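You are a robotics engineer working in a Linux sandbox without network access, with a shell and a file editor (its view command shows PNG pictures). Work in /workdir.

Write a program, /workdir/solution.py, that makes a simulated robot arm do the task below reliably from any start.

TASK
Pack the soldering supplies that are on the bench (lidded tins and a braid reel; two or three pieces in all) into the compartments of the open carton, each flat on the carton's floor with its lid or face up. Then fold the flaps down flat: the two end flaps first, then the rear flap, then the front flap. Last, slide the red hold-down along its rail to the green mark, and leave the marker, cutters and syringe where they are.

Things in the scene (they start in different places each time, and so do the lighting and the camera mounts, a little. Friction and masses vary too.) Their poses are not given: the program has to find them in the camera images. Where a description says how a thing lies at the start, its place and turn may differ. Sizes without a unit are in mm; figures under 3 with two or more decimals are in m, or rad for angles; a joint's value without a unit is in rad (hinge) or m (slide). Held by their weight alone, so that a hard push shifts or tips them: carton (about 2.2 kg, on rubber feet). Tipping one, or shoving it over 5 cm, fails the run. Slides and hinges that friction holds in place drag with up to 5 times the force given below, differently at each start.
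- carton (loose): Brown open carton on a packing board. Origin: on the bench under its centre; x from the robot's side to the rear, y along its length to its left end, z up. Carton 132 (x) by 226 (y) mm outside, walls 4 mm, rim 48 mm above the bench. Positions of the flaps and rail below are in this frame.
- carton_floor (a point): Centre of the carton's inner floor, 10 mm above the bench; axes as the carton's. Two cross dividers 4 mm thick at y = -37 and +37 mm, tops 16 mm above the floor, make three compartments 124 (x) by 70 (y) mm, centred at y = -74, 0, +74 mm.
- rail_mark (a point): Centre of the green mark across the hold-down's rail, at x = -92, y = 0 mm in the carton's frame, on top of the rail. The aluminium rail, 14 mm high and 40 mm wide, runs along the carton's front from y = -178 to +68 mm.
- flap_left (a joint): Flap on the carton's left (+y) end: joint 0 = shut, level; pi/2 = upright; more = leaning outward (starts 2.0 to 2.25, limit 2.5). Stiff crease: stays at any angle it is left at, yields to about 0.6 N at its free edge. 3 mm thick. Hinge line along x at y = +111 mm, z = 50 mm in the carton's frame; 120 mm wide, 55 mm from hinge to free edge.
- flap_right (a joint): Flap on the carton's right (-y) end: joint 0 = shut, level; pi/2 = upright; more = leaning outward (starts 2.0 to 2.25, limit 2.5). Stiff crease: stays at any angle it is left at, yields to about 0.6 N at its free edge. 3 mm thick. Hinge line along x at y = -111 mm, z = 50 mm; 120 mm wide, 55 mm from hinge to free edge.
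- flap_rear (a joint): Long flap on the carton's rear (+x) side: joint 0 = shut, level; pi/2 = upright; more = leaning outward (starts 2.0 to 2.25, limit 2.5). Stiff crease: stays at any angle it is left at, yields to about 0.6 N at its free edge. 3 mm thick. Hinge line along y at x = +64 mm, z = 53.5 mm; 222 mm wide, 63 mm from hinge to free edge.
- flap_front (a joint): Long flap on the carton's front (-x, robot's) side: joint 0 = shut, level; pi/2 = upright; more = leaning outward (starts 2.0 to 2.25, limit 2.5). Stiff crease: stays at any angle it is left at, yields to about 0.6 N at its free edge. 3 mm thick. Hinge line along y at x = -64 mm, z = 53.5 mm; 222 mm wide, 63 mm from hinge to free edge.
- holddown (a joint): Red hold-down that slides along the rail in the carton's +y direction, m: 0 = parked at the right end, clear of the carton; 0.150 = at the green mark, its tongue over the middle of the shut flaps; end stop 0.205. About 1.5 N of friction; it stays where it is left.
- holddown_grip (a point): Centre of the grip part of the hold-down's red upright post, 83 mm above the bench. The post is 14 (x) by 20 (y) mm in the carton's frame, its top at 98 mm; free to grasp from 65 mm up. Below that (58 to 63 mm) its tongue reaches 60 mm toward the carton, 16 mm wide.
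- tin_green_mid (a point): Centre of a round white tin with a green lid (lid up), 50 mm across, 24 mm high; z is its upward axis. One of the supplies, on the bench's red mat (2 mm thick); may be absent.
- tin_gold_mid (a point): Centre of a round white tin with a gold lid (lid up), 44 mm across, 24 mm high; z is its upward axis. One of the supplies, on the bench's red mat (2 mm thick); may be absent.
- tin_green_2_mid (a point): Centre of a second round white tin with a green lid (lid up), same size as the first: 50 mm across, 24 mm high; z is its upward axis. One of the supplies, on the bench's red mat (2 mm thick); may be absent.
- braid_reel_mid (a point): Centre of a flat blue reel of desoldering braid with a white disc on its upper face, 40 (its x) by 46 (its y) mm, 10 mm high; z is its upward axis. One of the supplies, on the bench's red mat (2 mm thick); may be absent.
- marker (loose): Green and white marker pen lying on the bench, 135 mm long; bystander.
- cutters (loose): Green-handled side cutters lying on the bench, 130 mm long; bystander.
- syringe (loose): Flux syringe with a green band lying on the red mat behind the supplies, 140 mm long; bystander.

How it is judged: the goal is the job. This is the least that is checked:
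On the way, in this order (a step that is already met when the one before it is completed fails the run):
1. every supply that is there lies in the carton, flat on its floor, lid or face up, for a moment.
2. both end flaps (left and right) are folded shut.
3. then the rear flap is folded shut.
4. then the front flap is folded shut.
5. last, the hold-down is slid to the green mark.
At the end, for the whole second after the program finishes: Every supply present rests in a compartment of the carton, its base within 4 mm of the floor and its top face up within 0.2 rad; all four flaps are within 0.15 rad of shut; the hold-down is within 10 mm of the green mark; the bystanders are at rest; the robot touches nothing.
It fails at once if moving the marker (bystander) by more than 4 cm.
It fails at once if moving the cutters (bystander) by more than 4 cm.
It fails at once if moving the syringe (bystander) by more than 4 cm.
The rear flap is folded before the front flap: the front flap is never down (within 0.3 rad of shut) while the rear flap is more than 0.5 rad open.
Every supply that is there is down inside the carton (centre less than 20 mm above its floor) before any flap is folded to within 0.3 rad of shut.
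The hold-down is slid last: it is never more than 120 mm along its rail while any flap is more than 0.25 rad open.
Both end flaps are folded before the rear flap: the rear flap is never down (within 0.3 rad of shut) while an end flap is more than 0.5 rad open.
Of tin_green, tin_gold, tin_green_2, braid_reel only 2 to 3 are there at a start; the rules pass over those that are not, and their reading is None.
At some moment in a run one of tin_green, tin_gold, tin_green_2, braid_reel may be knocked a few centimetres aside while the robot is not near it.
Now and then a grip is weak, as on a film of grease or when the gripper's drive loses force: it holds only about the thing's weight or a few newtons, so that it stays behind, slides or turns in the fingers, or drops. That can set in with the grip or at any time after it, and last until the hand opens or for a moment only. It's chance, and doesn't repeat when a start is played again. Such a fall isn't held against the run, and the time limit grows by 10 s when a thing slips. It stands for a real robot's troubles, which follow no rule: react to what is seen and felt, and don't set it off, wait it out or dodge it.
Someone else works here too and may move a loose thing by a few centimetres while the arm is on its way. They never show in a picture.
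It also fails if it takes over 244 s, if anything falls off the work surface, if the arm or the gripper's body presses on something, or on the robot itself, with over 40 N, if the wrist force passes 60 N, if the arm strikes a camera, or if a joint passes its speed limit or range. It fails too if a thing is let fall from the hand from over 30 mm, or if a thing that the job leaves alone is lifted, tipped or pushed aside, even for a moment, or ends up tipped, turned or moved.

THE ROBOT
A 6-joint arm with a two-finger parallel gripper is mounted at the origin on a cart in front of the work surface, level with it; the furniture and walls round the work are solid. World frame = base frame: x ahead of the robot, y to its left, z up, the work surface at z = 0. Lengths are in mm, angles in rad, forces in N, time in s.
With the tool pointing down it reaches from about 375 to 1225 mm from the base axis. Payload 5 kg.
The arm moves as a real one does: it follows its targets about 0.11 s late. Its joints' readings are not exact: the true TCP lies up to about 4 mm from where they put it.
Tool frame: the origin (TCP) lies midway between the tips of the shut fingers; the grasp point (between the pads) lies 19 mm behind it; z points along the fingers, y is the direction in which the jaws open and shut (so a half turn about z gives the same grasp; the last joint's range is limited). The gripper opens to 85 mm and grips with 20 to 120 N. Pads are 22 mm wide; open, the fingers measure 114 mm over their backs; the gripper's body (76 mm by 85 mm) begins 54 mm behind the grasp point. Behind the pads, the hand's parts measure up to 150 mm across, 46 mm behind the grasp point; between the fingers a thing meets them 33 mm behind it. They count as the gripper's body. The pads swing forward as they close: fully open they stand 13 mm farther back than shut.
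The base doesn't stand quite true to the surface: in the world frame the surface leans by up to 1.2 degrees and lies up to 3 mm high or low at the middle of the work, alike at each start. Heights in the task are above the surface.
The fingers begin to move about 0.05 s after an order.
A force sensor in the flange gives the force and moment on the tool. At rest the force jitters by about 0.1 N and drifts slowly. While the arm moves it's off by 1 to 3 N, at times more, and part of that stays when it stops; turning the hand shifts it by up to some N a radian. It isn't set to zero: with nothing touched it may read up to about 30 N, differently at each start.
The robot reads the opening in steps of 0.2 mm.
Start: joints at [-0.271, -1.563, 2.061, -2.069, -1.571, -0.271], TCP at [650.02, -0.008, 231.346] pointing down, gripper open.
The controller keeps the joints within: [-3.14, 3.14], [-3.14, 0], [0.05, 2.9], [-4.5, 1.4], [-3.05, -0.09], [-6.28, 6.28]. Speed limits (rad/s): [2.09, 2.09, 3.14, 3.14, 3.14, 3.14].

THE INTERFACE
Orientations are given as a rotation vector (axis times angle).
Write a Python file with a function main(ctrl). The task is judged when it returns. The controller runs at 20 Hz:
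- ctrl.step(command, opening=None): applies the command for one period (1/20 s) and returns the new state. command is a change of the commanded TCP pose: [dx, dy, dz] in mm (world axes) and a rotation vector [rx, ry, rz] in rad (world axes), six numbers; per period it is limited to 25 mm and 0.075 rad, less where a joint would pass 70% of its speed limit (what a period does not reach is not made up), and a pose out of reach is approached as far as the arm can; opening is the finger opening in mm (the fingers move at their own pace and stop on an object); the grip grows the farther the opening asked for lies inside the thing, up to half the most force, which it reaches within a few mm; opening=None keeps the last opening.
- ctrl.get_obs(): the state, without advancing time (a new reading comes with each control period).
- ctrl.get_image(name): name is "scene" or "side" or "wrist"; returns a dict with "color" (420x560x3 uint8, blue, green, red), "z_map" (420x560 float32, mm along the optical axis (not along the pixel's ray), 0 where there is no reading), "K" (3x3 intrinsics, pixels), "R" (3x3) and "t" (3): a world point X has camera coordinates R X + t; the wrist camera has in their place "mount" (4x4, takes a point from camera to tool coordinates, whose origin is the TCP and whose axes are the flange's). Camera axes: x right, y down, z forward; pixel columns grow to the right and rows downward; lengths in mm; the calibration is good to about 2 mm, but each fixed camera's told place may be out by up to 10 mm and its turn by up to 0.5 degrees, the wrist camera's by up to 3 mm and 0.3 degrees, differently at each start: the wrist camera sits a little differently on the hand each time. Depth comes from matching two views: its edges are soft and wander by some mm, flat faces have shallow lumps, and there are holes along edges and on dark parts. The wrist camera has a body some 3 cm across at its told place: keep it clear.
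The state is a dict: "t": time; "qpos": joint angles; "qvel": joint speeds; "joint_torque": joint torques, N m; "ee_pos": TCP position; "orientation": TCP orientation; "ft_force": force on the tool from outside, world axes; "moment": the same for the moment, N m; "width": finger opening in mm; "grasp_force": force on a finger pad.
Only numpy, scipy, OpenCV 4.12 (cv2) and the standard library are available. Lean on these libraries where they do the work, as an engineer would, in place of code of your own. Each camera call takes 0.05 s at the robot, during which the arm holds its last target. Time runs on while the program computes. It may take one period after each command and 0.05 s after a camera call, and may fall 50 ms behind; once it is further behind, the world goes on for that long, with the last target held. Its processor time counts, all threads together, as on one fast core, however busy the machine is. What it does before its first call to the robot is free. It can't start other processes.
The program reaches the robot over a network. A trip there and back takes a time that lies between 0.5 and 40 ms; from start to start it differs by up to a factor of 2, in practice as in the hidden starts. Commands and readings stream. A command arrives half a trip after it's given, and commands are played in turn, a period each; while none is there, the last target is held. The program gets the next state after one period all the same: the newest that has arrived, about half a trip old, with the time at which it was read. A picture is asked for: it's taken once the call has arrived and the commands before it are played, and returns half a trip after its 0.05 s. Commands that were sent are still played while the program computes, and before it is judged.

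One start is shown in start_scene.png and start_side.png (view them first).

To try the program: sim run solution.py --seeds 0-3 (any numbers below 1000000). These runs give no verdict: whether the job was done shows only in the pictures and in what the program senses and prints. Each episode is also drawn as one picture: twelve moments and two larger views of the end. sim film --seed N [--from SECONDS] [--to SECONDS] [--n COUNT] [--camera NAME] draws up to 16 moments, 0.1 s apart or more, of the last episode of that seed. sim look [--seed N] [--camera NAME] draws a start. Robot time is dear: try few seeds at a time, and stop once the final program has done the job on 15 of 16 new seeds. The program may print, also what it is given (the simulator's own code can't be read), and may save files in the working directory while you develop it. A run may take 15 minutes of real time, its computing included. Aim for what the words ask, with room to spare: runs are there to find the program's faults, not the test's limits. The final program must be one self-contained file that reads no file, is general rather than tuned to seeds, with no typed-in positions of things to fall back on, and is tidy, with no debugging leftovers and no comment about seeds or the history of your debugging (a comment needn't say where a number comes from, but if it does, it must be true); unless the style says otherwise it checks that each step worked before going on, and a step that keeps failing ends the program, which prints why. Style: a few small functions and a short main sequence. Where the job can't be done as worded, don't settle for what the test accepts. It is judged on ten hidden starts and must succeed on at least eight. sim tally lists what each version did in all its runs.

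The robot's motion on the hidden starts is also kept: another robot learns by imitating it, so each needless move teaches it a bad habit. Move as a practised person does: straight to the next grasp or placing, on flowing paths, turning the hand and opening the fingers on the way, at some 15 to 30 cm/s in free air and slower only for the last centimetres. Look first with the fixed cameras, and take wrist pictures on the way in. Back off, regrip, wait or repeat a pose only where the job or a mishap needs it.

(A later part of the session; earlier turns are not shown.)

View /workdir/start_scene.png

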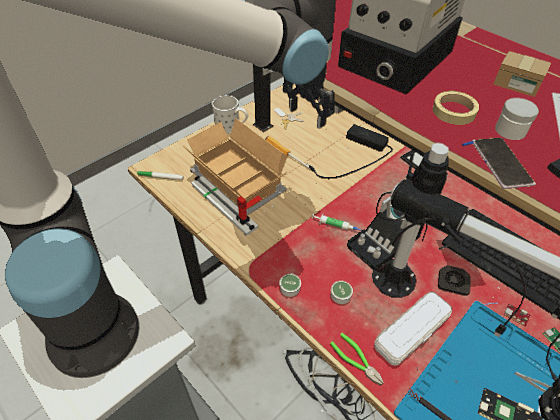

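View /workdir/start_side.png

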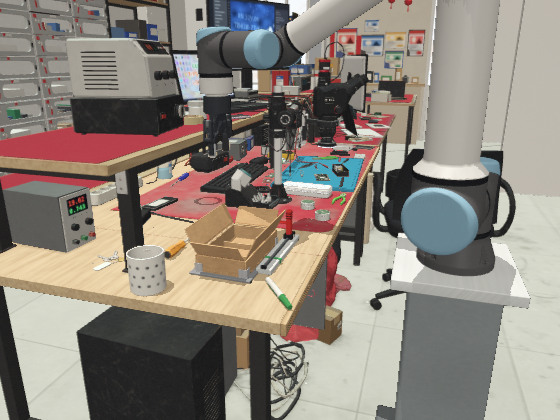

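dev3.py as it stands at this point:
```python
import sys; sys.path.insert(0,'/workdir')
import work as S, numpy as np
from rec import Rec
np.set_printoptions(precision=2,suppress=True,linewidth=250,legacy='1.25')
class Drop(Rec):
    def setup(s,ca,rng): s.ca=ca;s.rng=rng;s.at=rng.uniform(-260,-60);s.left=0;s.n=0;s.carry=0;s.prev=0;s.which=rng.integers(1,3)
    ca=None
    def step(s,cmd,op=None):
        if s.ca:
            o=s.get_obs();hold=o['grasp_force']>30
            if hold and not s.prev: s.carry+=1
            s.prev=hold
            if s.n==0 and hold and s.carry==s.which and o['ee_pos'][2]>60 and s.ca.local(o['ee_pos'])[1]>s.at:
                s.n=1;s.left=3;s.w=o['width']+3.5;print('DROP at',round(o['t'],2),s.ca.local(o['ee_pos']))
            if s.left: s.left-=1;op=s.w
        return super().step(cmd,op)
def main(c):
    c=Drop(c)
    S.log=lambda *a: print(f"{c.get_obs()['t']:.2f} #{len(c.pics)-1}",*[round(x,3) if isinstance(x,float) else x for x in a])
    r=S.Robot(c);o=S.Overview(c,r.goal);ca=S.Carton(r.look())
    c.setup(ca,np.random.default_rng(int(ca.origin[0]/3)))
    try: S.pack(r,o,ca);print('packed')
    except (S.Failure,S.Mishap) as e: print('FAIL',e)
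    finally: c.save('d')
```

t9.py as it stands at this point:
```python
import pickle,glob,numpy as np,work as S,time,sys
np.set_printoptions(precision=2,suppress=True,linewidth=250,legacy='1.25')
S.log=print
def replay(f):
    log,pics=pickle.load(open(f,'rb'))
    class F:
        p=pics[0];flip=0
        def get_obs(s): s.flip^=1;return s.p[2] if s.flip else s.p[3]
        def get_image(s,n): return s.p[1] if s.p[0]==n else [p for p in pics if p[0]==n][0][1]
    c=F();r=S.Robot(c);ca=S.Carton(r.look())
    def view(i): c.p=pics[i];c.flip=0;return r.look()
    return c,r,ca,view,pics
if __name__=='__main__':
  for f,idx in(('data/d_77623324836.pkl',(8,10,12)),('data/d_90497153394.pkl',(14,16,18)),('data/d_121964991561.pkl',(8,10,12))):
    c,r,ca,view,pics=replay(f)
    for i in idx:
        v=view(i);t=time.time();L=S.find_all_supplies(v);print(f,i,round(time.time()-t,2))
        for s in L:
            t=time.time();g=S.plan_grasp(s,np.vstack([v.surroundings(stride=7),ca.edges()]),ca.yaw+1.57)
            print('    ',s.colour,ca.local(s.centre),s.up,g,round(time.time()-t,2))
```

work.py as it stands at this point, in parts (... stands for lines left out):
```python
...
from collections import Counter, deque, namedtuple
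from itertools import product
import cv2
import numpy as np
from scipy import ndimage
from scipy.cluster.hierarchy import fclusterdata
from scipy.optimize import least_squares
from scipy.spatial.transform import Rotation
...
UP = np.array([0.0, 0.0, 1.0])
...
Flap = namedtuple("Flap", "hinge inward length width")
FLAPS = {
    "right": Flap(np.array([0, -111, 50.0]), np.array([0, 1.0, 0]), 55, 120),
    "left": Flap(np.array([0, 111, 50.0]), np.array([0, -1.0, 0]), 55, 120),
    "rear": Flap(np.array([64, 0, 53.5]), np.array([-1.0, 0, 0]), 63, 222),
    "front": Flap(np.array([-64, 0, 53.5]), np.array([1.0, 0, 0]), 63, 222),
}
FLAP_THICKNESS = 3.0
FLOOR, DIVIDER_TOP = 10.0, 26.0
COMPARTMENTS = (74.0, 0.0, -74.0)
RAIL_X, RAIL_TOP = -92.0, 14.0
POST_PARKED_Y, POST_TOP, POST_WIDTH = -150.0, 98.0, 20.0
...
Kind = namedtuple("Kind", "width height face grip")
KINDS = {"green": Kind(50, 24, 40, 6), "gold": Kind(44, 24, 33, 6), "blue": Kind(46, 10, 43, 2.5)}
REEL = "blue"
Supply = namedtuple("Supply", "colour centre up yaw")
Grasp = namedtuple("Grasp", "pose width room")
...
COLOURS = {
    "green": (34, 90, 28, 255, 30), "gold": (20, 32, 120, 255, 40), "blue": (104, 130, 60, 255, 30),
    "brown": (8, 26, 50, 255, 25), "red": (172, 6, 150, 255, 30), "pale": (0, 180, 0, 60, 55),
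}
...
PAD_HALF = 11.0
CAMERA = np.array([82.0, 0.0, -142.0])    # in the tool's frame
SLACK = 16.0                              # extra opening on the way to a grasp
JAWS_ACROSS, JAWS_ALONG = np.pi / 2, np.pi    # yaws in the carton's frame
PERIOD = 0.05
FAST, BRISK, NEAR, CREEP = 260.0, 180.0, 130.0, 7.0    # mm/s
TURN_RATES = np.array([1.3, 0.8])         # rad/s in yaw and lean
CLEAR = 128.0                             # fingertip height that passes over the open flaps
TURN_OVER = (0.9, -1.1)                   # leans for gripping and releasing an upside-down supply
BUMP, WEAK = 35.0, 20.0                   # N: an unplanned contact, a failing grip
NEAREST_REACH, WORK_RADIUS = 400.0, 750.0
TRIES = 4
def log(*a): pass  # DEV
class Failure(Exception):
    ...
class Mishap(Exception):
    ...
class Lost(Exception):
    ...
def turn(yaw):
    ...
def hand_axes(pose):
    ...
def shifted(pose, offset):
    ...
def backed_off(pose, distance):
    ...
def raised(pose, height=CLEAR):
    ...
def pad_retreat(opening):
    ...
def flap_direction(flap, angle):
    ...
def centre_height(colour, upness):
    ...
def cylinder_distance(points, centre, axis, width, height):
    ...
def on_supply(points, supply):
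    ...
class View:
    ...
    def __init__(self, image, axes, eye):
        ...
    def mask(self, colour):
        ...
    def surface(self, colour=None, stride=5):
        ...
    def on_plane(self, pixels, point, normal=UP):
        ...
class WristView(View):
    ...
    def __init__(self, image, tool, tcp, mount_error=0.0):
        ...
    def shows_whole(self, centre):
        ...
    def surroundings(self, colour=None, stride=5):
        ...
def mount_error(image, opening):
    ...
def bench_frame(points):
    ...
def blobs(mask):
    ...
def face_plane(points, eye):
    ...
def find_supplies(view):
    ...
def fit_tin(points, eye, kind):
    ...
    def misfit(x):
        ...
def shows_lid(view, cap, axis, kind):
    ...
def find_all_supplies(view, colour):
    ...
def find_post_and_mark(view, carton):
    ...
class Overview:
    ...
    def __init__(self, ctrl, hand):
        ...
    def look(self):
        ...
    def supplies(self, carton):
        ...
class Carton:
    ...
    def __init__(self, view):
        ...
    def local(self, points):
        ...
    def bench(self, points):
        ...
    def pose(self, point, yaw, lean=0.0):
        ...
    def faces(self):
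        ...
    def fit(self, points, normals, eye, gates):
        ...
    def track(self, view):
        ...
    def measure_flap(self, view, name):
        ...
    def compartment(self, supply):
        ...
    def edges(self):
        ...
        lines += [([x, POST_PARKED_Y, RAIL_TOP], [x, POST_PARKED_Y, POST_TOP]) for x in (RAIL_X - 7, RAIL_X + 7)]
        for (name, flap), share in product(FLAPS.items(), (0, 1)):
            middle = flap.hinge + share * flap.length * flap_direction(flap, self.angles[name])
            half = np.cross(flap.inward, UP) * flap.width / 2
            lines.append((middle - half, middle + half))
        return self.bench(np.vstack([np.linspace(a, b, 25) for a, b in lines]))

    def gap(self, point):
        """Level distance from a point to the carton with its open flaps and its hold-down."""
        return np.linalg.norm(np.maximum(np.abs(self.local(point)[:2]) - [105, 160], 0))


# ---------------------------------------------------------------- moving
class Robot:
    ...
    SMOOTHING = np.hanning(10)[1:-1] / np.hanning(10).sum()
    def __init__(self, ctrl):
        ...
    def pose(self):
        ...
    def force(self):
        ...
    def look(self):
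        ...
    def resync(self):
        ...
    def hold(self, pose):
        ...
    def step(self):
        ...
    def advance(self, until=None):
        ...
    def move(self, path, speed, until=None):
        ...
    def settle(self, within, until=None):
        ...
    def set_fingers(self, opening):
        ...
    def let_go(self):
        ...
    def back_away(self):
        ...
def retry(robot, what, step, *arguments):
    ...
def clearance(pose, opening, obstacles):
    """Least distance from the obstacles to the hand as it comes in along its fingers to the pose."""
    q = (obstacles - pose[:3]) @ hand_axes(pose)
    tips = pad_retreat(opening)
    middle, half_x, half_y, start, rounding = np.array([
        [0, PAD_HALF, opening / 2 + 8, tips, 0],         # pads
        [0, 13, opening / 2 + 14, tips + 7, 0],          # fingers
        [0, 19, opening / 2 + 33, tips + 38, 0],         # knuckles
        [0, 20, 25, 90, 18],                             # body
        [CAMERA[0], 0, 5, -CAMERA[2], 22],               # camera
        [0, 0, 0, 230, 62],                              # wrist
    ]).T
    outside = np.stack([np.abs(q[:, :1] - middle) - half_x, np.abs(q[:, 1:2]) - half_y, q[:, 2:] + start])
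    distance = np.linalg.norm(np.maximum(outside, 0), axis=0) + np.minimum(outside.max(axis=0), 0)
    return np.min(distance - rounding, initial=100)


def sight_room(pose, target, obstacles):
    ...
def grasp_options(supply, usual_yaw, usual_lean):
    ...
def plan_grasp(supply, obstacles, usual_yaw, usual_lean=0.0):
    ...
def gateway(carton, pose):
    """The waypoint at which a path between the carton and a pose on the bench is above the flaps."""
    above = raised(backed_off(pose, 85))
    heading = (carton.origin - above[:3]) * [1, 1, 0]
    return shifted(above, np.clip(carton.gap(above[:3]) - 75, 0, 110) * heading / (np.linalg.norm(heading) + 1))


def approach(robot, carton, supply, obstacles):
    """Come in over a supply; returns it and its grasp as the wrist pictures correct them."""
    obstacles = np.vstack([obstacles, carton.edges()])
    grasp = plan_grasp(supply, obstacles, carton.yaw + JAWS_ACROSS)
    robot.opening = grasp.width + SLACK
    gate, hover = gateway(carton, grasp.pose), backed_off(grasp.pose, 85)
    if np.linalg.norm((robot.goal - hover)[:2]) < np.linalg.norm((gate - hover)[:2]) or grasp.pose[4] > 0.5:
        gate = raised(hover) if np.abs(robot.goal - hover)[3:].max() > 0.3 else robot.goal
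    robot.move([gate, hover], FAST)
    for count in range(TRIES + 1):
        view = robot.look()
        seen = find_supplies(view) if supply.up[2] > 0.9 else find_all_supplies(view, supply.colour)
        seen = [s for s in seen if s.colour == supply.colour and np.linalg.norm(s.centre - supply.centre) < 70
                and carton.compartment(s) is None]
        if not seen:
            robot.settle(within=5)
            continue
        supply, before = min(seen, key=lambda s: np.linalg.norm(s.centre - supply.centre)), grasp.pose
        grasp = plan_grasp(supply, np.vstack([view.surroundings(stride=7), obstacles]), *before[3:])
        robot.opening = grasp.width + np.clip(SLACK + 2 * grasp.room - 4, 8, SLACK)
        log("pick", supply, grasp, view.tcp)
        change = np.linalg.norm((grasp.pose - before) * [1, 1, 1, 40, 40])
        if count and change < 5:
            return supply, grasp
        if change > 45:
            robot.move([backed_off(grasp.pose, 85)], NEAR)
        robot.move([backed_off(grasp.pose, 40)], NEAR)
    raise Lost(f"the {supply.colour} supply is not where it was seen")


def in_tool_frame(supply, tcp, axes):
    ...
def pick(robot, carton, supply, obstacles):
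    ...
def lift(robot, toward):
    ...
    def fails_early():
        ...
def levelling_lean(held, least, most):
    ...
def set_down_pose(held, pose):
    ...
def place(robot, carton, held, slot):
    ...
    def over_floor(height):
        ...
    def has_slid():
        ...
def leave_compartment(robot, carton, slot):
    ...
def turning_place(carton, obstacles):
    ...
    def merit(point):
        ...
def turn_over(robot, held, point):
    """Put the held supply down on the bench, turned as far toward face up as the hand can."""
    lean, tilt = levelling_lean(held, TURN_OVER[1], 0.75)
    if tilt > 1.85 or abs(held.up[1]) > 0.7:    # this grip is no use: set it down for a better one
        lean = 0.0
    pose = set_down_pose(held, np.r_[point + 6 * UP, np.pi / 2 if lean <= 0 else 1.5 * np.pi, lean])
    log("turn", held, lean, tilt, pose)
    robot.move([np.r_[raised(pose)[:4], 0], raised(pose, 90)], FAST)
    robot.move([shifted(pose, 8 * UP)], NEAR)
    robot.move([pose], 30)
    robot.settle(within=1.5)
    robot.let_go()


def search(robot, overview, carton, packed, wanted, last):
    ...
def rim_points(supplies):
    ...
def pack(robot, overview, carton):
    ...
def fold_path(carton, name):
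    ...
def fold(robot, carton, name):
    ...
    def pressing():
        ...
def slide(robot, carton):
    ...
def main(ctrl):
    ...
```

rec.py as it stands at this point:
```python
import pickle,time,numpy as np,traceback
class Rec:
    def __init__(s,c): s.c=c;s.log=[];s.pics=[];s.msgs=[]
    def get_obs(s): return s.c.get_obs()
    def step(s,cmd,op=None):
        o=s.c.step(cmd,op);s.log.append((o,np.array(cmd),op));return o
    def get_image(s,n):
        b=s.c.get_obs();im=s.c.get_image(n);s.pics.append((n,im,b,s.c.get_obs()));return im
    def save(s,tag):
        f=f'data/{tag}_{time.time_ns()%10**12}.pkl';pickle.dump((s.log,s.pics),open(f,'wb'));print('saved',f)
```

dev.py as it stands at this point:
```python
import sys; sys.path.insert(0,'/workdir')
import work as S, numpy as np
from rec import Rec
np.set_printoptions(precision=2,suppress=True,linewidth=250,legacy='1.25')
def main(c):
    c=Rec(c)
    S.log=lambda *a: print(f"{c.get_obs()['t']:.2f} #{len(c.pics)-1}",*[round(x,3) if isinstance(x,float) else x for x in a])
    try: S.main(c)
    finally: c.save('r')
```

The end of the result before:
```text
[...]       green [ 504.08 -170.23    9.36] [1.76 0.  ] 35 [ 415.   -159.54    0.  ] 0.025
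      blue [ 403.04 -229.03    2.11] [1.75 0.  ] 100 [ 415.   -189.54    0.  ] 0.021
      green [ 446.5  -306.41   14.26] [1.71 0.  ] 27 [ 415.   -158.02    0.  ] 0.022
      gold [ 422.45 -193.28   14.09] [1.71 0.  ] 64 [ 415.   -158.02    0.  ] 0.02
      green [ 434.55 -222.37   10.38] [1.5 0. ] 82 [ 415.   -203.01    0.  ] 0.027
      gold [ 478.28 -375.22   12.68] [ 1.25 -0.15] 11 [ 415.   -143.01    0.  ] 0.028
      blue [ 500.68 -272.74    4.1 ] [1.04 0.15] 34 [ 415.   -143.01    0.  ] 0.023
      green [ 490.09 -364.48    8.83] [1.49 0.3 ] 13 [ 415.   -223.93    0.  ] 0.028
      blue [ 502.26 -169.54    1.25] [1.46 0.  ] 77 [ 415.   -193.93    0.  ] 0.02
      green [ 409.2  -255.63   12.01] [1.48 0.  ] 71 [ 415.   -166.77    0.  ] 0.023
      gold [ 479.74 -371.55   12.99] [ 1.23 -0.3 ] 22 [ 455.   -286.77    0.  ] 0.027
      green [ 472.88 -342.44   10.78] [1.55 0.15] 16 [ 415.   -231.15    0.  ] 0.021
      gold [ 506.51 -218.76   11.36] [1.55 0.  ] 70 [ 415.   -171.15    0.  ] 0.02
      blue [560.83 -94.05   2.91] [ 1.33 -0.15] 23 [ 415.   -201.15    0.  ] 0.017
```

```bash
cd /workdir; python3 - <<'E'
s=open('work.py').read()
def rep(a,b):
    global s
    assert s.count(a)==1,(s.count(a),a)
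    s=s.replace(a,b)
rep("[0, 0, 0, 230, 62], ","[0, 0, 0, 240, 72], ")
rep("TURN_OVER[1], 0.75)","TURN_OVER[1], 0.85)")
rep('''    obstacles = np.vstack([obstacles, carton.edges()])
    grasp = plan''','''    overhead = obstacles[obstacles[:, 2] > 200]    # the wrist must also clear these on its way from the carton
    obstacles = np.vstack([obstacles, carton.edges(), overhead - 60 * carton.heading(supply.centre)])
    grasp = plan''')
rep('''    heading = (carton.origin - above[:3]) * [1, 1, 0]
    return shifted(above, np.clip(carton.gap(above[:3]) - 75, 0, 110) * heading / (np.linalg.norm(heading) + 1))''','''    return shifted(above, np.clip(carton.gap(above[:3]) - 75, 0, 110) * carton.heading(above[:3]))''')
rep('''    def gap(self, point):''','''    def heading(self, point):
        """The level direction from a point to the carton."""
        toward = (self.origin - point) * [1, 1, 0]
        return toward / max(1, np.linalg.norm(toward))

    def gap(self, point):''')
open('work.py','w').write(s)
s=open('rec.py').read()
s=s.replace("(s.log,s.pics),open","(s.log,s.pics[:55]),open")
open('rec.py','w').write(s)
E
cat > show.sh <<'E'
grep -v -E ' (place|down|left|fold|angle|tin fit) |drawn' o.txt | sed "s/Supply(colour=//g; s/array//g; s/yaw=[-0-9.e]*//g; s/  */ /g" | cut -c1-200 | awk '/^seed/{d=0} /DROP|slipped|weak|again/{d=1} d||/^seed|peaks|packed|FAIL/' | grep -v -E "${1:-zzz}"
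E
rm data/m_*; sim run dev3.py --seeds 42,43,47,48,49,50,51,52 > o.txt; sh show.sh ' pick '
```

```text
seed 42: ran (37.31 s, 0.82 s of it while the program computed)
 peaks (forces smoothed over 0.04 s; joint_speed as a share of its limit): {'wrist_N': 14.62, 'joint_speed': 0.51}
 DROP at 11.64 [ -49.83 -150.94 133.86]
 the supply slipped out of the fingers; looking again
 12.68 #15 search {0.0: 1} ['green', centre=([579.74, 64.2 , 32.39]), up=([ 0.01, 0.52, -0.86]), )]
 16.16 #20 grip 47.73 61.148 [-0.43 -0.6 2.32]
 16.76 #20 turn 'green', centre=([-1.77, -0. , -8.77]), up=([ 0.74, -0. , 0.67]), ) -1.1 1.21 [ 415. -203.57 31.23 1.57 -1.1 ]
 22.68 #22 search {0.0: 1} ['green', centre=([ 414.62, -193.18, 26.02]), up=([-0.02, 1. , 0.09]), )]
 24.90 #24 grip 47.73 60.512 [ 0.7 -0.44 5.54]
 25.30 #24 turn 'green', centre=([-0. , 0. , -9.04]), up=([ 1. , 0. , -0.05]), ) -1.1 0.422 [ 415. -204.14 23.08 1.57 -1.1 ]
 30.21 #26 search {0.0: 1} ['green', centre=([ 414.84, -216.82, 13.8 ]), up=([ 0.01, -0.01, 1. ]), )]
 32.16 #28 grip 47.73 59.729 [-0.82 1.19 11.87]
 packed
 saved data/d_401492403136.pkl
seed 43: stopped at 51.44 s: the program stopped with an error, or used up its computing time (51.44 s, 1.62 s of it while the program computed)
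 peaks (forces smoothed over 0.04 s; joint_speed as a share of its limit): {'wrist_N': 15.72, 'joint_speed': 0.64}; upsets: ['tin_gold knocked at 45.0 s']
 DROP at 5.53 [-11.41 -86.86 135.03]
 the supply slipped out of the fingers; looking again
 6.53 #9 search {} ['gold', centre=([577.69, 146.62, 22.99]), up=([ 0.01, 0.01, -1. ]), ), 'green', centre=([ 427.03, -279.07, 10.11]), up=([0., 0., 1.]), )]
 10.41 #13 grip 41.292 59.195 [-2.51 0.43 9.22]
 11.01 #13 turn 'gold', centre=([-0.08, 0. , -2.59]), up=([ 0.16, -0. , 0.99]), ) 0.0 1.884 [ 435. -131.18 18.72 1.57 0. ]
 14.99 #15 search {} ['gold', centre=([ 435.75, -131.51, 13.75]), up=([-0.01, 0.01, -1. ]), ), 'green', centre=([ 426.91, -279.07, 10.26]), up=([0., 0., 1.]), )]
 the gold supply is not where it was seen; looking again
 20.58 #22 search {} ['green', centre=([ 424.05, -290.59, 13.24]), up=([ 0.02, -0.01, 1. ]), ), 'gold', centre=([ 434.67, -128.3 , 13.11]), up=([-0.03, -0. , -1. ]), )]
 23.30 #24 grip 41.07 59.033 [-3.04 0.76 14.3 ]
 23.70 #24 turn 'gold', centre=([ 1.58, -0. , -0.88]), up=([0.77, 0. , 0.64]), ) -1.1 1.159 [ 415. -131.19 29.16 1.57 -1.1 ]
 30.62 #26 search {} ['gold', centre=([ 415.79, -112.07, 23.12]), up=([-0.01, 1. , 0.05]), ), 'green', centre=([ 426.31, -279.72, 11.8 ]), up=([0., 0., 1.]), )]
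 32.94 #28 grip 41.736 59.72 [ 0.97 -0.34 6.19]
 33.34 #28 turn 'gold', centre=([ 0. , 0. , -8.06]), up=([ 1. , 0. , -0.07]), ) -1.1 0.397 [ 415. -124.08 21.92 1.57 -1.1 ]
 38.28 #30 search {} ['gold', centre=([ 414.9 , -135.38, 13.95]), up=([ 0.01, -0.01, 1. ]), ), 'green', centre=([ 426.64, -279.48, 11.1 ]), up=([0., 0., 1.]), )]
 40.17 #32 grip 41.736 59.152 [-1.13 0.97 12.37]
 File "/workdir/dev3.py", line 24, in main
 finally: c.save('d')
 ~~~~~~^^^^^
 File "/workdir/rec.py", line 10, in save
 f=f'data/{tag}_{time.time_ns()%10**12}.pkl';pickle.dump((s.log,s.pics[:55]),open(f,'wb'));print('saved',f)
 ~~~~~~~~~~~^^^^^^^^^^^^^^^^^^^^^^^^^^^^^^^^^^
 OSError: [Errno 27] File too large
 2.861 [549.32 80.34 131.82]
 47.35 #38 grip 47.73 60.012 [-0.41 0.95 10.06]
 packed
seed 47: ran (25.85 s, 0.11 s of it while the program computed)
 peaks (forces smoothed over 0.04 s; joint_speed as a share of its limit): {'wrist_N': 13.55, 'joint_speed': 0.51}
 DROP at 11.05 [ -15.47 -234.51 117.53]
 the supply slipped out of the fingers; looking again
 11.74 #14 search {74.0: 1} ['green', centre=([548.72, -48.58, 7.46]), up=([0., 0., 1.]), ), 'blue', centre=([ 483.85, -280.27, 2.72]), up=([0., 0., 1.]), )]
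 14.12 #16 grip 47.286 59.7 [-1.08 0.15 11.89]
 20.73 #22 grip 37.962 59.414 [-0.53 0.54 7.09]
 packed
 saved data/d_398542649466.pkl
seed 48: ran (38.96 s, 0.33 s of it while the program computed)
 peaks (forces smoothed over 0.04 s; joint_speed as a share of its limit): {'wrist_N': 20.84, 'joint_speed': 0.46}; upsets: ['carton was moved 16 mm at 1.2 s']
 DROP at 5.0 [ -34.31 -149.55 131.09]
 the supply slipped out of the fingers; looking again
 5.72 #8 search {} ['gold', centre=([566.32, 124.76, 34.09]), up=([-0.33, 0.87, -0.37]), ), 'green', centre=([ 466.05, -379.22, 11.32]), up=([0., 0., 1.]), ), 'blue', centre=([ 456.24, -269.01, 4.28])
 8.43 #10 grip 41.736 58.825 [-3.74 -1.6 13.36]
 9.03 #10 turn 'gold', centre=([ 1.77, -0. , -7.79]), up=([ 0.98, -0. , 0.22]), ) -1.1 0.69 [415. -97.44 24.14 1.57 -1.1 ]
 14.83 #12 search {} ['gold', centre=([ 417.86, -118.62, 14.89]), up=([ 0.01, -0. , 1. ]), ), 'green', centre=([ 466.5 , -379.44, 11.93]), up=([0., 0., 1.]), ), 'blue', centre=([ 456.46, -268.94, 3.86
 16.84 #14 grip 41.736 58.999 [-1.79 1.03 11.73]
 24.86 #20 grip 38.184 62.169 [-6.39 -1.64 12.22]
 33.12 #26 grip 47.73 60.604 [-0.46 0.92 7.66]
 packed
 saved data/d_413109040275.pkl
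seed 49: ran (31.13 s, 0.31 s of it while the program computed)
 peaks (forces smoothed over 0.04 s; joint_speed as a share of its limit): {'wrist_N': 20.46, 'joint_speed': 0.51}; upsets: ['carton was moved 26 mm at 4.9 s']
 DROP at 4.91 [ -73.88 -145.65 131.84]
 the supply slipped out of the fingers; looking again
 5.56 #8 search {} ['gold', centre=([599.95, 97.4 , 31.65]), up=([-0.76, 0.6 , 0.24]), ), 'blue', centre=([ 393.74, -290.91, 4.52]), up=([0., 0., 1.]), )]
 9.52 #11 grip 41.292 60.036 [-1.06 -1.02 3.32]
 10.12 #11 turn 'gold', centre=([ 0. , 0. , -4.06]), up=([ 0.76, -0. , -0.65]), ) -0.863 0.0 [ 415. -132.91 15.36 1.57 -0.86]
 15.70 #13 search {} ['gold', centre=([ 413.17, -137.69, 13.87]), up=([-0., 0., 1.]), ), 'blue', centre=([ 393.99, -290.24, 3.49]), up=([0., 0., 1.]), )]
 17.93 #16 grip 41.736 58.739 [-1.96 1.63 13.25]
 25.49 #22 grip 38.184 64.661 [-3.7 4.13 16.98]
 packed
 saved data/d_497077280664.pkl
seed 50: ran (47.85 s, 0.91 s of it while the program computed)
 peaks (forces smoothed over 0.04 s; joint_speed as a share of its limit): {'wrist_N': 13.75, 'joint_speed': 0.53}
 DROP at 12.11 [ -71.35 -152.91 133.85]
 the supply slipped out of the fingers; looking again
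 12.81 #14 search {0.0: 1} ['green', centre=([592.92, 123.75, 33.51]), up=([-0.06, 0.58, -0.81]), ), 'green', centre=([ 391.5 , -277.71, 15.25]), up=([0., 0., 1.]), )]
 17.73 #19 grip 49.728 60.796 [-1.47 -1.55 6.48]
 18.33 #19 turn 'green', centre=([-1.77, 0. , -9.78]), up=([0.65, 0. , 0.76]), ) -1.1 1.331 [415. -88.82 30.28 1.57 -1.1 ]
 24.05 #21 search {0.0: 1} ['green', centre=([367.61, -62.21, 23.69]), up=([0.41, 0.91, 0.06]), )]
 26.54 #23 grip 47.73 60.455 [ 0.68 -0.88 6.59]
 26.94 #23 turn 'green', centre=([ 0. , 0. , -9.04]), up=([ 1. , -0. , -0.04]), ) -1.1 0.433 [ 415. -180.29 23.28 1.57 -1.1 ]
 32.18 #25 search {0.0: 1} ['green', centre=([ 391.56, -286.52, 13.97]), up=([0.01, 0. , 1. ]), ), 'green', centre=([ 414.57, -192.65, 13.56]), up=([0., 0., 1.]), )]
 34.12 #27 grip 47.73 59.883 [-1.03 0.8 10.9 ]
 42.30 #33 grip 47.73 60.066 [-0.5 0.89 9.98]
 packed
 saved data/d_534837981912.pkl
seed 51: ran (19.74 s, 0.05 s of it while the program computed)
 peaks (forces smoothed over 0.04 s; joint_speed as a share of its limit): {'wrist_N': 14.95, 'joint_speed': 0.5}
 the grip is too weak to lift the supply; looking again
 12.80 #14 search {0.0: 1} ['green', centre=([ 506.64, -266.26, 14.34]), up=([ 0.01, -0. , 1. ]), )]
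 14.59 #16 grip 47.73 60.221 [-0.84 0.22 9.06]
 packed
 saved data/d_474804917893.pkl
seed 52: ran (25.2 s, 0.05 s of it while the program computed)
 peaks (forces smoothed over 0.04 s; joint_speed as a share of its limit): {'wrist_N': 16.05, 'joint_speed': 0.5}; upsets: ['tin_green knocked at 18.1 s']
 packed
```

```bash
cd /workdir; python3 - <<'E'
s=open('work.py').read()
def rep(a,b):
    global s
    assert s.count(a)==1,(s.count(a),a)
    s=s.replace(a,b)
rep('''    if tilt > 1.85 or abs(held.up[1]) > 0.7:    # this grip is no use: set it down for a better one
        lean = 0.0
''','''    if tilt > (1.25 if held.colour == REEL else 1.85) or abs(held.up[1]) > 0.7:
        lean = 0.0    # this grip cannot turn it: set it down for a better one
    elif held.colour != REEL and 0.95 < tilt < np.pi / 2:
        lean -= np.sign(lean) * (np.pi / 2 - tilt)    # too steep to fall face up: stand it on edge
''')
open('work.py','w').write(s)
s=open('rec.py').read()
s=s.replace("[:55]","[:38]")
open('rec.py','w').write(s)
E
cat > dev4.py <<'E'
import sys; sys.path.insert(0,'/workdir')
import work as S, numpy as np
from rec import Rec
np.set_printoptions(precision=2,suppress=True,linewidth=250,legacy='1.25')
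class Weak(Rec):
    n=0;left=0;ca=None
    def step(s,cmd,op=None):
        o=s.get_obs()
        if s.ca and s.n==0 and o['grasp_force']>30 and 46<o['width']<48 and s.ca.gap(o['ee_pos'])==0 and cmd[2]<-1 and o['ee_pos'][2]<85: s.n=1;s.left=3;print('WEAK',o['t'])
        if s.left: s.left-=1;op=49.9
        return super().step(cmd,op)
def main(c):
    c=Weak(c)
    S.log=lambda *a: print(f"{c.get_obs()['t']:.2f} #{len(c.pics)-1}",*[round(x,3) if isinstance(x,float) else x for x in a])
    fs,to=S.find_supplies,S.turn_over;lie=[1]
    S.find_supplies=lambda v:[s._replace(up=-s.up) if lie[0] and s.colour=='blue' else s for s in fs(v)]
    def t(*a): lie[0]=0;print('DROP pretend flip');return to(*a)
    S.turn_over=t
    r=S.Robot(c);o=S.Overview(c,r.goal);ca=c.ca=S.Carton(r.look())
    try: S.pack(r,o,ca);print('packed')
    except (S.Failure,S.Mishap) as e: print('FAIL',e)
    finally: c.save('d')
E
sim run dev4.py --seeds 46,47,49 > o.txt; sh show.sh
cat > t11.py <<'E'
from t9 import *
S.log=lambda *a:None
st={}
for f in glob.glob('data/r_*')+glob.glob('data/d_*'):
    try: c,r,ca,view,pics=replay(f)
    except Exception as e: continue
    o=S.Overview(c,r.goal)
    for i,p in enumerate(pics):
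        if p[0]=='wrist': v=view(i)
        else: c.p=p;v=o.look()
        P=v.points
        for s in S.find_supplies(v):
            if np.linalg.norm(s.centre[:2])>750 or not -5<s.centre[2]<170 or s.up[2]<.9: continue
            top=s.centre+s.up*S.KINDS[s.colour].height/2;q=v.on_plane(v.valid,top,s.up);d=np.linalg.norm(q-top,axis=1)
            k=(d<14) if s.colour!='blue' else (d>15)&(d<19)
            if k.sum()>10: st.setdefault((p[0],s.colour),[]).append(np.median(v.hsv[v.valid][k],0))
        if p[0]=='wrist' and 'r_' in f and i>=len(pics)-2 and v.tool[0,0]<-.9:
            k=v.valid&(np.abs(P[...,2]-97)<2)&v.mask('red')
            if k.sum()>20: st.setdefault(('wrist','post'),[]).append(np.median(v.hsv[k],0)+[0,0,0])
            k=v.valid&(np.abs(P[...,2]-14)<3)&v.mask('green')&(P[...,1]<250)&(P[...,1]>50)
            if k.sum()>20: st.setdefault(('wrist','mark'),[]).append(np.median(v.hsv[k],0))
for k,a in sorted(st.items()): print(k,len(a),np.min(a,0),np.percentile(a,5,0),np.percentile(a,95,0),np.max(a,0))
E
python3 t11.py
```

```text
seed 46: ran (89.55 s)
 peaks (forces smoothed over 0.04 s; joint_speed as a share of its limit): {'wrist_N': 51.66, 'joint_speed': 0.7}; upsets: ['braid_reel knocked at 53.8 s']
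 the blue supply is not where it was seen; looking again
 6.72 #11 search {} ['blue', centre=([ 456.08, -324.01, 5.76]), up=([ 0. , 0.02, -1. ]), )]
 9.07 #13 search {} ['blue', centre=([ 456.08, -324.01, 5.76]), up=([ 0. , 0.02, -1. ]), ), 'green', centre=([ 626.94, -148.17, 9.5 ]), up=([0., 0., 1.]), )]
 11.50 #14 pick 'blue', centre=([ 456.09, -322.55, 4.17]), up=([ 0.01, 0.01, -1. ]), ) Grasp(pose=([ 457.47, -321.32, 8.46, 3.87, 0.9 ]), width=46.01434853044883, room=19.03056558557919) [ 412.45 -356
 the blue supply is not where it was seen; looking again
 14.35 #20 search {} ['blue', centre=([ 456.66, -323.45, 5.73]), up=([ 0. , 0.02, -1. ]), )]
 16.70 #22 search {} ['blue', centre=([ 456.66, -323.45, 5.73]), up=([ 0. , 0.02, -1. ]), ), 'green', centre=([ 627.84, -147.53, 8.18]), up=([0., 0., 1.]), )]
 19.07 #23 pick 'blue', centre=([ 456.77, -321.77, 3.63]), up=([-0.02, 0.01, -1. ]), ) Grasp(pose=([ 458.12, -320.47, 7.87, 3.91, 0.9 ]), width=46.15237325084829, room=18.69087575665278) [ 412.24 -353
 the blue supply is not where it was seen; looking again
 21.98 #29 search {} ['blue', centre=([ 456.48, -323.37, 5.69]), up=([-0.01, 0.04, -1. ]), )]
 24.33 #31 search {} ['blue', centre=([ 456.48, -323.37, 5.69]), up=([-0.01, 0.04, -1. ]), ), 'green', centre=([ 629.02, -146.68, 6.45]), up=([0., 0., 1.]), )]
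 26.77 #32 pick 'blue', centre=([ 456.52, -322.19, 2.81]), up=([-0.03, 0.02, -1. ]), ) Grasp(pose=([ 457.88, -320.87, 6.63, 3.91, 0.9 ]), width=46.308734775066185, room=19.656358377855113) [ 413.69 -3
 the blue supply is not where it was seen; looking again
 29.67 #38 search {} ['blue', centre=([ 456.32, -323.25, 5.77]), up=([ 0. , 0.02, -1. ]), )]
 32.02 #40 search {} ['blue', centre=([ 456.32, -323.25, 5.77]), up=([ 0. , 0.02, -1. ]), ), 'green', centre=([ 627.73, -147.6 , 8.34]), up=([0., 0., 1.]), )]
 34.44 #41 pick 'blue', centre=([ 456.83, -321.85, 3.92]), up=([-0.03, 0.01, -1. ]), ) Grasp(pose=([ 458.22, -320.57, 7.78, 3.89, 0.9 ]), width=46.28529533067158, room=19.52257503999806) [ 413.2 -355.
 the blue supply is not where it was seen; looking again
 37.33 #47 search {} ['blue', centre=([ 456.6 , -323.85, 5.76]), up=([ 0.01, 0.02, -1. ]), )]
 39.68 #49 search {} ['blue', centre=([ 456.6 , -323.85, 5.76]), up=([ 0.01, 0.02, -1. ]), ), 'green', centre=([ 626.79, -148.28, 9.72]), up=([0., 0., 1.]), )]
 42.11 #50 pick 'blue', centre=([ 456.43, -322.09, 4.07]), up=([-0.01, 0.02, -1. ]), ) Grasp(pose=([ 457.85, -320.85, 8.15, 3.86, 0.9 ]), width=46.222281115699325, room=19.64640984636349) [ 412.86 -35
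 the blue supply is not where it was seen; looking again
 45.01 #56 search {} ['blue', centre=([ 456.45, -324.03, 5.83]), up=([ 0.01, 0.02, -1. ]), )]
 47.36 #58 search {} ['blue', centre=([ 456.45, -324.03, 5.83]), up=([ 0.01, 0.02, -1. ]), ), 'green', centre=([ 626.05, -148.81, 10.81]), up=([0., 0., 1.]), )]
 49.73 #59 pick 'blue', centre=([ 456.37, -321.95, 4.1 ]), up=([-0.01, 0.02, -1. ]), ) Grasp(pose=([ 457.71, -320.63, 8.07, 3.92, 0.9 ]), width=46.25958089428469, room=18.87541631499876) [ 411.94 -353
 the blue supply is not where it was seen; looking again
 52.79 #65 search {} ['blue', centre=([ 456.55, -323.52, 5.92]), up=([ 0.01, 0.02, -1. ]), )]
 55.14 #67 search {} ['blue', centre=([ 456.55, -323.52, 5.92]), up=([ 0.01, 0.02, -1. ]), ), 'green', centre=([ 629.11, -146.61, 6.31]), up=([0., 0., 1.]), ), 'blue', centre=([ 513.94, -334.95, 0.91]
 57.58 #68 pick 'blue', centre=([ 512.04, -338.43, 2.92]), up=([ 0. , 0.01, -1. ]), ) Grasp(pose=([ 513.26, -339.83, 7.45, 2.29, 0.9 ]), width=46.034316412413446, room=22.74304708250771) [ 413.91 -357
 picking up: the hand does not reach its target
 62.52 #70 pick 'blue', centre=([ 511.82, -338.32, 3.64]), up=([ 0.02, 0.02, -1. ]), ) Grasp(pose=([ 512.3 , -338.85, 1.45, 2.32, 0.3 ]), width=46.260896823688135, room=13.575250200962715) [ 417.09 -3
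 64.40 #71 pick 'blue', centre=([ 510.63, -337.94, 5.59]), up=([-0. , -0.01, -1. ]), ) Grasp(pose=([ 511.12, -338.45, 3.79, 2.33, 0.3 ]), width=46.10347741826683, room=15.406883912961126) [ 500.75 -31
 picking up: the hand does not reach its target
 68.33 #72 pick 'blue', centre=([ 511.41, -337.98, 2.95]), up=([ 0.03, 0.01, -1. ]), ) Grasp(pose=([ 511.88, -338.51, 0.75, 2.3 , 0.3 ]), width=46.24499565436041, room=17.179184621052496) [ 414.04 -36
 70.26 #73 pick 'blue', centre=([ 510.2 , -337.64, 5.6 ]), up=([ 0. , -0.02, -1. ]), ) Grasp(pose=([ 510.67, -338.16, 3.63, 2.31, 0.3 ]), width=46.113198995149745, room=16.859385860831992) [ 496.82 -3
 71.31 #73 grip 43.734 59.838 [-0.64 1.25 7.35]
 DROP pretend flip
 71.76 #73 turn 'blue', centre=([ 0.09, -0. , -2.09]), up=([ 0.28, -0. , 0.96]), ) 0.0 1.757 [ 415. -211.64 15.16 1.57 0. ]
 75.11 #75 search {} ['green', centre=([ 622.01, -150.53, 12.99]), up=([0.01, 0. , 1. ]), ), 'blue', centre=([ 414.35, -210.98, 6.73]), up=([0. , 0.02, 1. ]), )]
 76.29 #76 pick 'green', centre=([ 626.57, -149.99, 12.74]), up=([-0., 0., 1.]), ) Grasp(pose=([ 626.57, -149.99, 3.7 , 1.41, 0. ]), width=50.03750113530733, room=10.773013109998656) [ 593.34 -123.38 
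 76.72 #77 pick 'green', centre=([ 625.11, -149.43, 13.8 ]), up=([ 0.01, -0.01, 1. ]), ) Grasp(pose=([ 625.11, -149.43, 4.71, 1.41, 0. ]), width=50.32625447999978, room=22.630258507870977) [ 622.13 -1
 77.77 #77 grip 47.73 60.705 [-0.97 0.15 7.04]
 WEAK 80.1167
 the supply slipped out of the fingers; looking again
 81.57 #81 search {0.0: 1} ['blue', centre=([ 414.13, -209.95, 3.89]), up=([0., 0., 1.]), )]
 83.04 #82 pick 'blue', centre=([ 414.23, -211.1 , 6.67]), up=([-0. , 0.02, 1. ]), ) Grasp(pose=([ 414.23, -211.1 , 1.43, 1.57, 0. ]), width=46.024503701710465, room=46.38062182097998) [ 432.08 -149.7
 83.47 #83 pick 'blue', centre=([ 414.15, -210.68, 6.7 ]), up=([0.01, 0.01, 1. ]), ) Grasp(pose=([ 414.15, -210.68, 1.47, 1.58, 0. ]), width=46.10364555202952, room=46.006529114416566) [ 415.34 -206.9
 84.52 #83 grip 44.178 59.543 [-0.58 1.09 12.21]
 packed
 saved data/d_782810372816.pkl
seed 47: ran (36.83 s)
 peaks (forces smoothed over 0.04 s; joint_speed as a share of its limit): {'wrist_N': 53.77, 'joint_speed': 0.66}
 the blue supply is not where it was seen; looking again
 6.98 #11 search {} ['green', centre=([ 528.6 , -167.01, 12.26]), up=([0.03, 0. , 1. ]), ), 'blue', centre=([ 481.46, -284.46, 3.26]), up=([-0.02, 0.03, -1. ]), )]
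 9.82 #13 search {} ['green', centre=([ 528.6 , -167.01, 12.26]), up=([0.03, 0. , 1. ]), ), 'blue', centre=([ 481.46, -284.46, 3.26]), up=([-0.02, 0.03, -1. ]), ), 'green', centre=([ 456.68, -116.63, 
 11.28 #14 pick 'blue', centre=([ 483.91, -285.78, 4.02]), up=([ 0.03, -0.01, -1. ]), ) Grasp(pose=([ 483.68, -286.46, 1.67, 1.24, 0.3 ]), width=46.31806082022806, room=26.461196279427092) [ 502.57 -1
 11.70 #15 pick 'blue', centre=([ 483.75, -283.94, 3.61]), up=([ 0.01, -0.02, -1. ]), ) Grasp(pose=([ 483.53, -284.61, 1.56, 1.26, 0.3 ]), width=46.16168649611856, room=27.176853048425954) [ 489.11 -2
 12.75 #15 grip 37.962 59.419 [-0.62 0.81 6.8 ]
 DROP pretend flip
 13.20 #15 turn 'blue', centre=([ 0.07, 0. , -2.16]), up=([0.28, 0. , 0.96]), ) 0.0 1.756 [ 415. -198.55 15.11 1.57 0. ]
 16.27 #17 search {} ['green', centre=([ 531.05, -165.45, 12.96]), up=([-0., -0., 1.]), ), 'green', centre=([ 455.16, -121.55, 12.93]), up=([-0., -0., 1.]), ), 'blue', centre=([ 415.72, -197.8 , 4.11]
 16.84 #18 pick 'green', centre=([ 456.4 , -119.61, 12.8 ]), up=([ 0. , -0.01, 1. ]), ) Grasp(pose=([ 456.4 , -119.61, 3.75, 1.5 , 0. ]), width=50.09497884169668, room=9.572307491171264) [ 440.52 -150
 17.26 #19 pick 'green', centre=([ 455.56, -120.88, 13.03]), up=([-0. , -0.01, 1. ]), ) Grasp(pose=([ 455.56, -120.88, 3.98, 1.5 , 0. ]), width=50.09744593429972, room=16.119204915294112) [ 455.46 -12
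 18.31 #19 grip 47.73 59.893 [-1. 0.9 10.88]
 WEAK 20.8417
 the supply slipped out of the fingers; looking again
 22.22 #23 search {74.0: 1} ['green', centre=([ 530.15, -160.81, 10.28]), up=([0., 0., 1.]), ), 'blue', centre=([ 415.38, -193.56, 2.34]), up=([0., 0., 1.]), )]
 23.68 #24 pick 'green', centre=([ 531.09, -166.99, 12.51]), up=([-0.02, -0.02, 1. ]), ) Grasp(pose=([ 531.09, -166.99, 3.4 , 1.5 , 0. ]), width=50.4093283254641, room=8.1650889488448) [ 537.63 -108.7
 24.10 #25 pick 'green', centre=([ 531.14, -164.58, 12.71]), up=([-0.01, -0.01, 1. ]), ) Grasp(pose=([ 531.14, -164.58, 3.65, 1.5 , 0. ]), width=50.165478708603665, room=18.10370323848325) [ 530.87 -1
 25.15 #25 grip 47.73 60.244 [-0.65 0.37 8.94]
 30.32 #30 pick 'blue', centre=([ 415.17, -197.9 , 4.98]), up=([-0.01, -0.01, 1. ]), ) Grasp(pose=([ 415.17, -197.9 , -0.15, 1.51, 0. ]), width=46.072666985614994, room=70.50151446637093) [ 445.18 -13
 30.74 #31 pick 'blue', centre=([ 415.08, -197.66, 4.03]), up=([-0.02, 0.01, 1. ]), ) Grasp(pose=([ 415.08, -197.66, -1.36, 1.52, 0. ]), width=46.189510795374844, room=70.65976171940476) [ 417.52 -191
 31.84 #31 grip 38.406 59.706 [-5.35 4.72 19.5 ]
 packed
 saved data/d_716574616660.pkl
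seed 49: ran (21.67 s)
 peaks (forces smoothed over 0.04 s; joint_speed as a share of its limit): {'wrist_N': 24.07, 'joint_speed': 0.51}; upsets: ['carton was moved 26 mm at 10.4 s']
 DROP pretend flip
 4.16 #6 turn 'blue', centre=([ 0.08, 0. , -2.12]), up=([ 0.28, -0. , 0.96]), ) 0.0 1.763 [ 435. -226.07 15.02 1.57 0. ]
 7.21 #8 search {} ['gold', centre=([ 436.86, -175.88, 13.9 ]), up=([0., 0., 1.]), ), 'blue', centre=([ 434.4 , -225.27, 5.5 ]), up=([-0. , 0.01, 1. ]), )]
 7.54 #9 pick 'gold', centre=([ 437.38, -174.37, 13.2 ]), up=([-0., -0., 1.]), ) Grasp(pose=([ 437.38, -174.37, 5.13, 1.66, 0. ]), width=44.069840704074515, room=12.767772240984959) [ 435.41 -219.73 1
 8.02 #10 pick 'gold', centre=([ 437.3 , -175.99, 14.22]), up=([ 0., -0., 1.]), ) Grasp(pose=([ 437.3 , -175.99, 6.15, 1.66, 0. ]), width=44.03746650491813, room=11.376842888508328) [ 436.97 -176.77 7
 9.07 #10 grip 41.736 59.012 [-1.7 1.69 11.52]
 14.91 #15 pick 'blue', centre=([ 434.02, -228.52, 5.19]), up=([0., 0., 1.]), ) Grasp(pose=([ 434.02, -228.52, 0.23, 1.59, 0. ]), width=46.03082362682829, room=64.61390753685643) [ 455.1 -152.43 107.8
 15.33 #16 pick 'blue', centre=([ 434.96, -225.17, 5.78]), up=([-0. , 0.01, 1. ]), ) Grasp(pose=([ 434.96, -225.17, 0.76, 1.6 , 0. ]), width=46.02006694307967, room=66.35828008638742) [ 434.76 -212.29
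 16.38 #16 grip 38.406 58.998 [-6.59 5.46 20.34]
 packed
 saved data/d_670810536507.pkl
3 run
('scene', 'blue') 78 [109.  96.  95.] [110.  104.  138.1] [114.   130.15 186.07] [116. 132. 203.]
('scene', 'gold') 89 [ 21. 122. 103.] [ 22.  128.  105.4] [ 24.  145.3 214. ] [ 24. 151. 217.]
('scene', 'green') 239 [28.  47.5 61. ] [41.   49.   73.65] [ 63.    63.05 147.05] [ 65.  66. 152.]
('wrist', 'blue') 192 [110.  95.  94.] [111.   113.   103.55] [116. 154. 231.] [121. 156. 245.]
('wrist', 'gold') 275 [ 19. 123.  98.] [ 21.  150.7 111. ] [ 26. 177. 251.] [ 29. 179. 255.]
('wrist', 'green') 488 [38. 49. 58.] [52.   55.   70.35] [ 67.    75.   166.65] [ 67.  77. 205.]
('wrist', 'mark') 30 [62. 85. 70.] [ 64.45 102.33  81.2 ] [ 69.55 174.55 197.  ] [ 70. 176. 205.]
('wrist', 'post') 30 [  1.  202.   89.5] [  1.  214.9 106.9] [  1.   227.   222.75] [  1. 228. 234.]
```

```bash
cd /workdir; cat > t12.py <<'E'
from t9 import *
import cv2
S.log=lambda *a:None
for f in ('data/d_782810372816.pkl','data/d_716574616660.pkl','data/d_670810536507.pkl'):
    log,pics=pickle.load(open(f,'rb'));F=np.array([o['ft_force'] for o,_,_ in log]);from scipy.ndimage import median_filter
    D=np.linalg.norm(F-median_filter(F,(41,1)),axis=1)
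    print(f)
    for i in np.nonzero(D>22)[0]: o=log[i][0];print('  ',round(o['t'],2),o['ee_pos'],round(D[i]),(F[i]-F[i-8]).round(),round(o['width'],1),round(o['grasp_force']))
starts=[]
for f in sorted(glob.glob('data/s_*')):
    d=pickle.load(open(f,'rb'));starts.append((d['wrist'],d['obs'],d['scene']))
for f in sorted(glob.glob('data/[rd]_*')):
    try: log,pics=pickle.load(open(f,'rb'))
    except: continue
    starts.append((pics[0][1],pics[0][2],[p for p in pics if p[0]=='scene'][0][1]))
pickle.dump(starts,open('/tmp/starts.pkl','wb'))
E
python3 t12.py; cat > t13.py <<'E'
import pickle,numpy as np,work as S,sys
from collections import Counter
starts=pickle.load(open('/tmp/starts.pkl','rb'))
class F:
    def get_obs(s): return s.o
    def get_image(s,n): return s.w if n=='wrist' else s.s
res=Counter()
for k,(w,o,s) in enumerate(starts):
    c=F();c.w,c.o,c.s=w,o,s;r=S.Robot(c);ov=S.Overview(c,r.goal);ca=S.Carton(r.look());base=ov.supplies(ca)
    if not 2<=len(base)<=3: print('count',k,len(base))
    for name,g,off in(('warm',[.93,1,1.05],0),('cool',[1.07,1,.95],0),('dark',[.7]*3,0),('bright',[1.2]*3,0),('haze',[.9]*3,14)):
        c.s=dict(s,color=np.clip(s['color']*np.array(g)+off,0,255).astype(np.uint8));L=ov.supplies(ca)
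        for b in base:
            res[name,b.colour,'miss']+=not any(x.colour==b.colour and np.linalg.norm(x.centre-b.centre)<15 for x in L)
        for x in L: res[name,x.colour,'extra']+=not any(np.linalg.norm(x.centre-b.centre)<15 for b in base)
print(len(starts),{k:v for k,v in res.items() if v})
E
python3 t13.py
```

```text
data/d_782810372816.pkl
   80.52 [509.98 119.19  35.05] 78 [-11.   8.  77.] 33.3 39
   80.57 [512.41 119.3   34.79] 43 [11.  9. 41.] 40.4 20
   84.42 [ 414.08 -210.63    4.64] 30 [-4.  5. 29.] 45.3 20
data/d_716574616660.pkl
   18.21 [ 455.51 -120.79    8.87] 47 [-10.   7.  45.] 48.4 42
   21.24 [574.14 178.14  34.98] 77 [-18.  -0.  75.] 34.0 37
   21.29 [575.21 178.33  34.37] 46 [-11.   9.  44.] 41.3 22
   25.05 [ 531.09 -164.49    9.53] 46 [-11.   7.  44.] 48.4 40
   31.79 [ 415.18 -197.81    4.51] 29 [-8.  7. 27.] 38.4 59
data/d_670810536507.pkl
   3.66 [ 397.81 -303.63    7.42] 35 [-6.  9. 34.] 38.2 58
   16.33 [ 434.93 -225.22    4.66] 46 [-15.  12.  41.] 38.4 62
   16.38 [ 435.05 -225.34    4.88] 23 [-7.  6. 22.] 38.4 59
59 {('warm', 'green', 'miss'): 2, ('cool', 'green', 'extra'): 1, ('dark', 'green', 'miss'): 1, ('bright', 'green', 'miss'): 2, ('haze', 'green', 'miss'): 1, ('cool', 'gold', 'miss'): 5, ('haze', 'gold', 'miss'): 1}
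```

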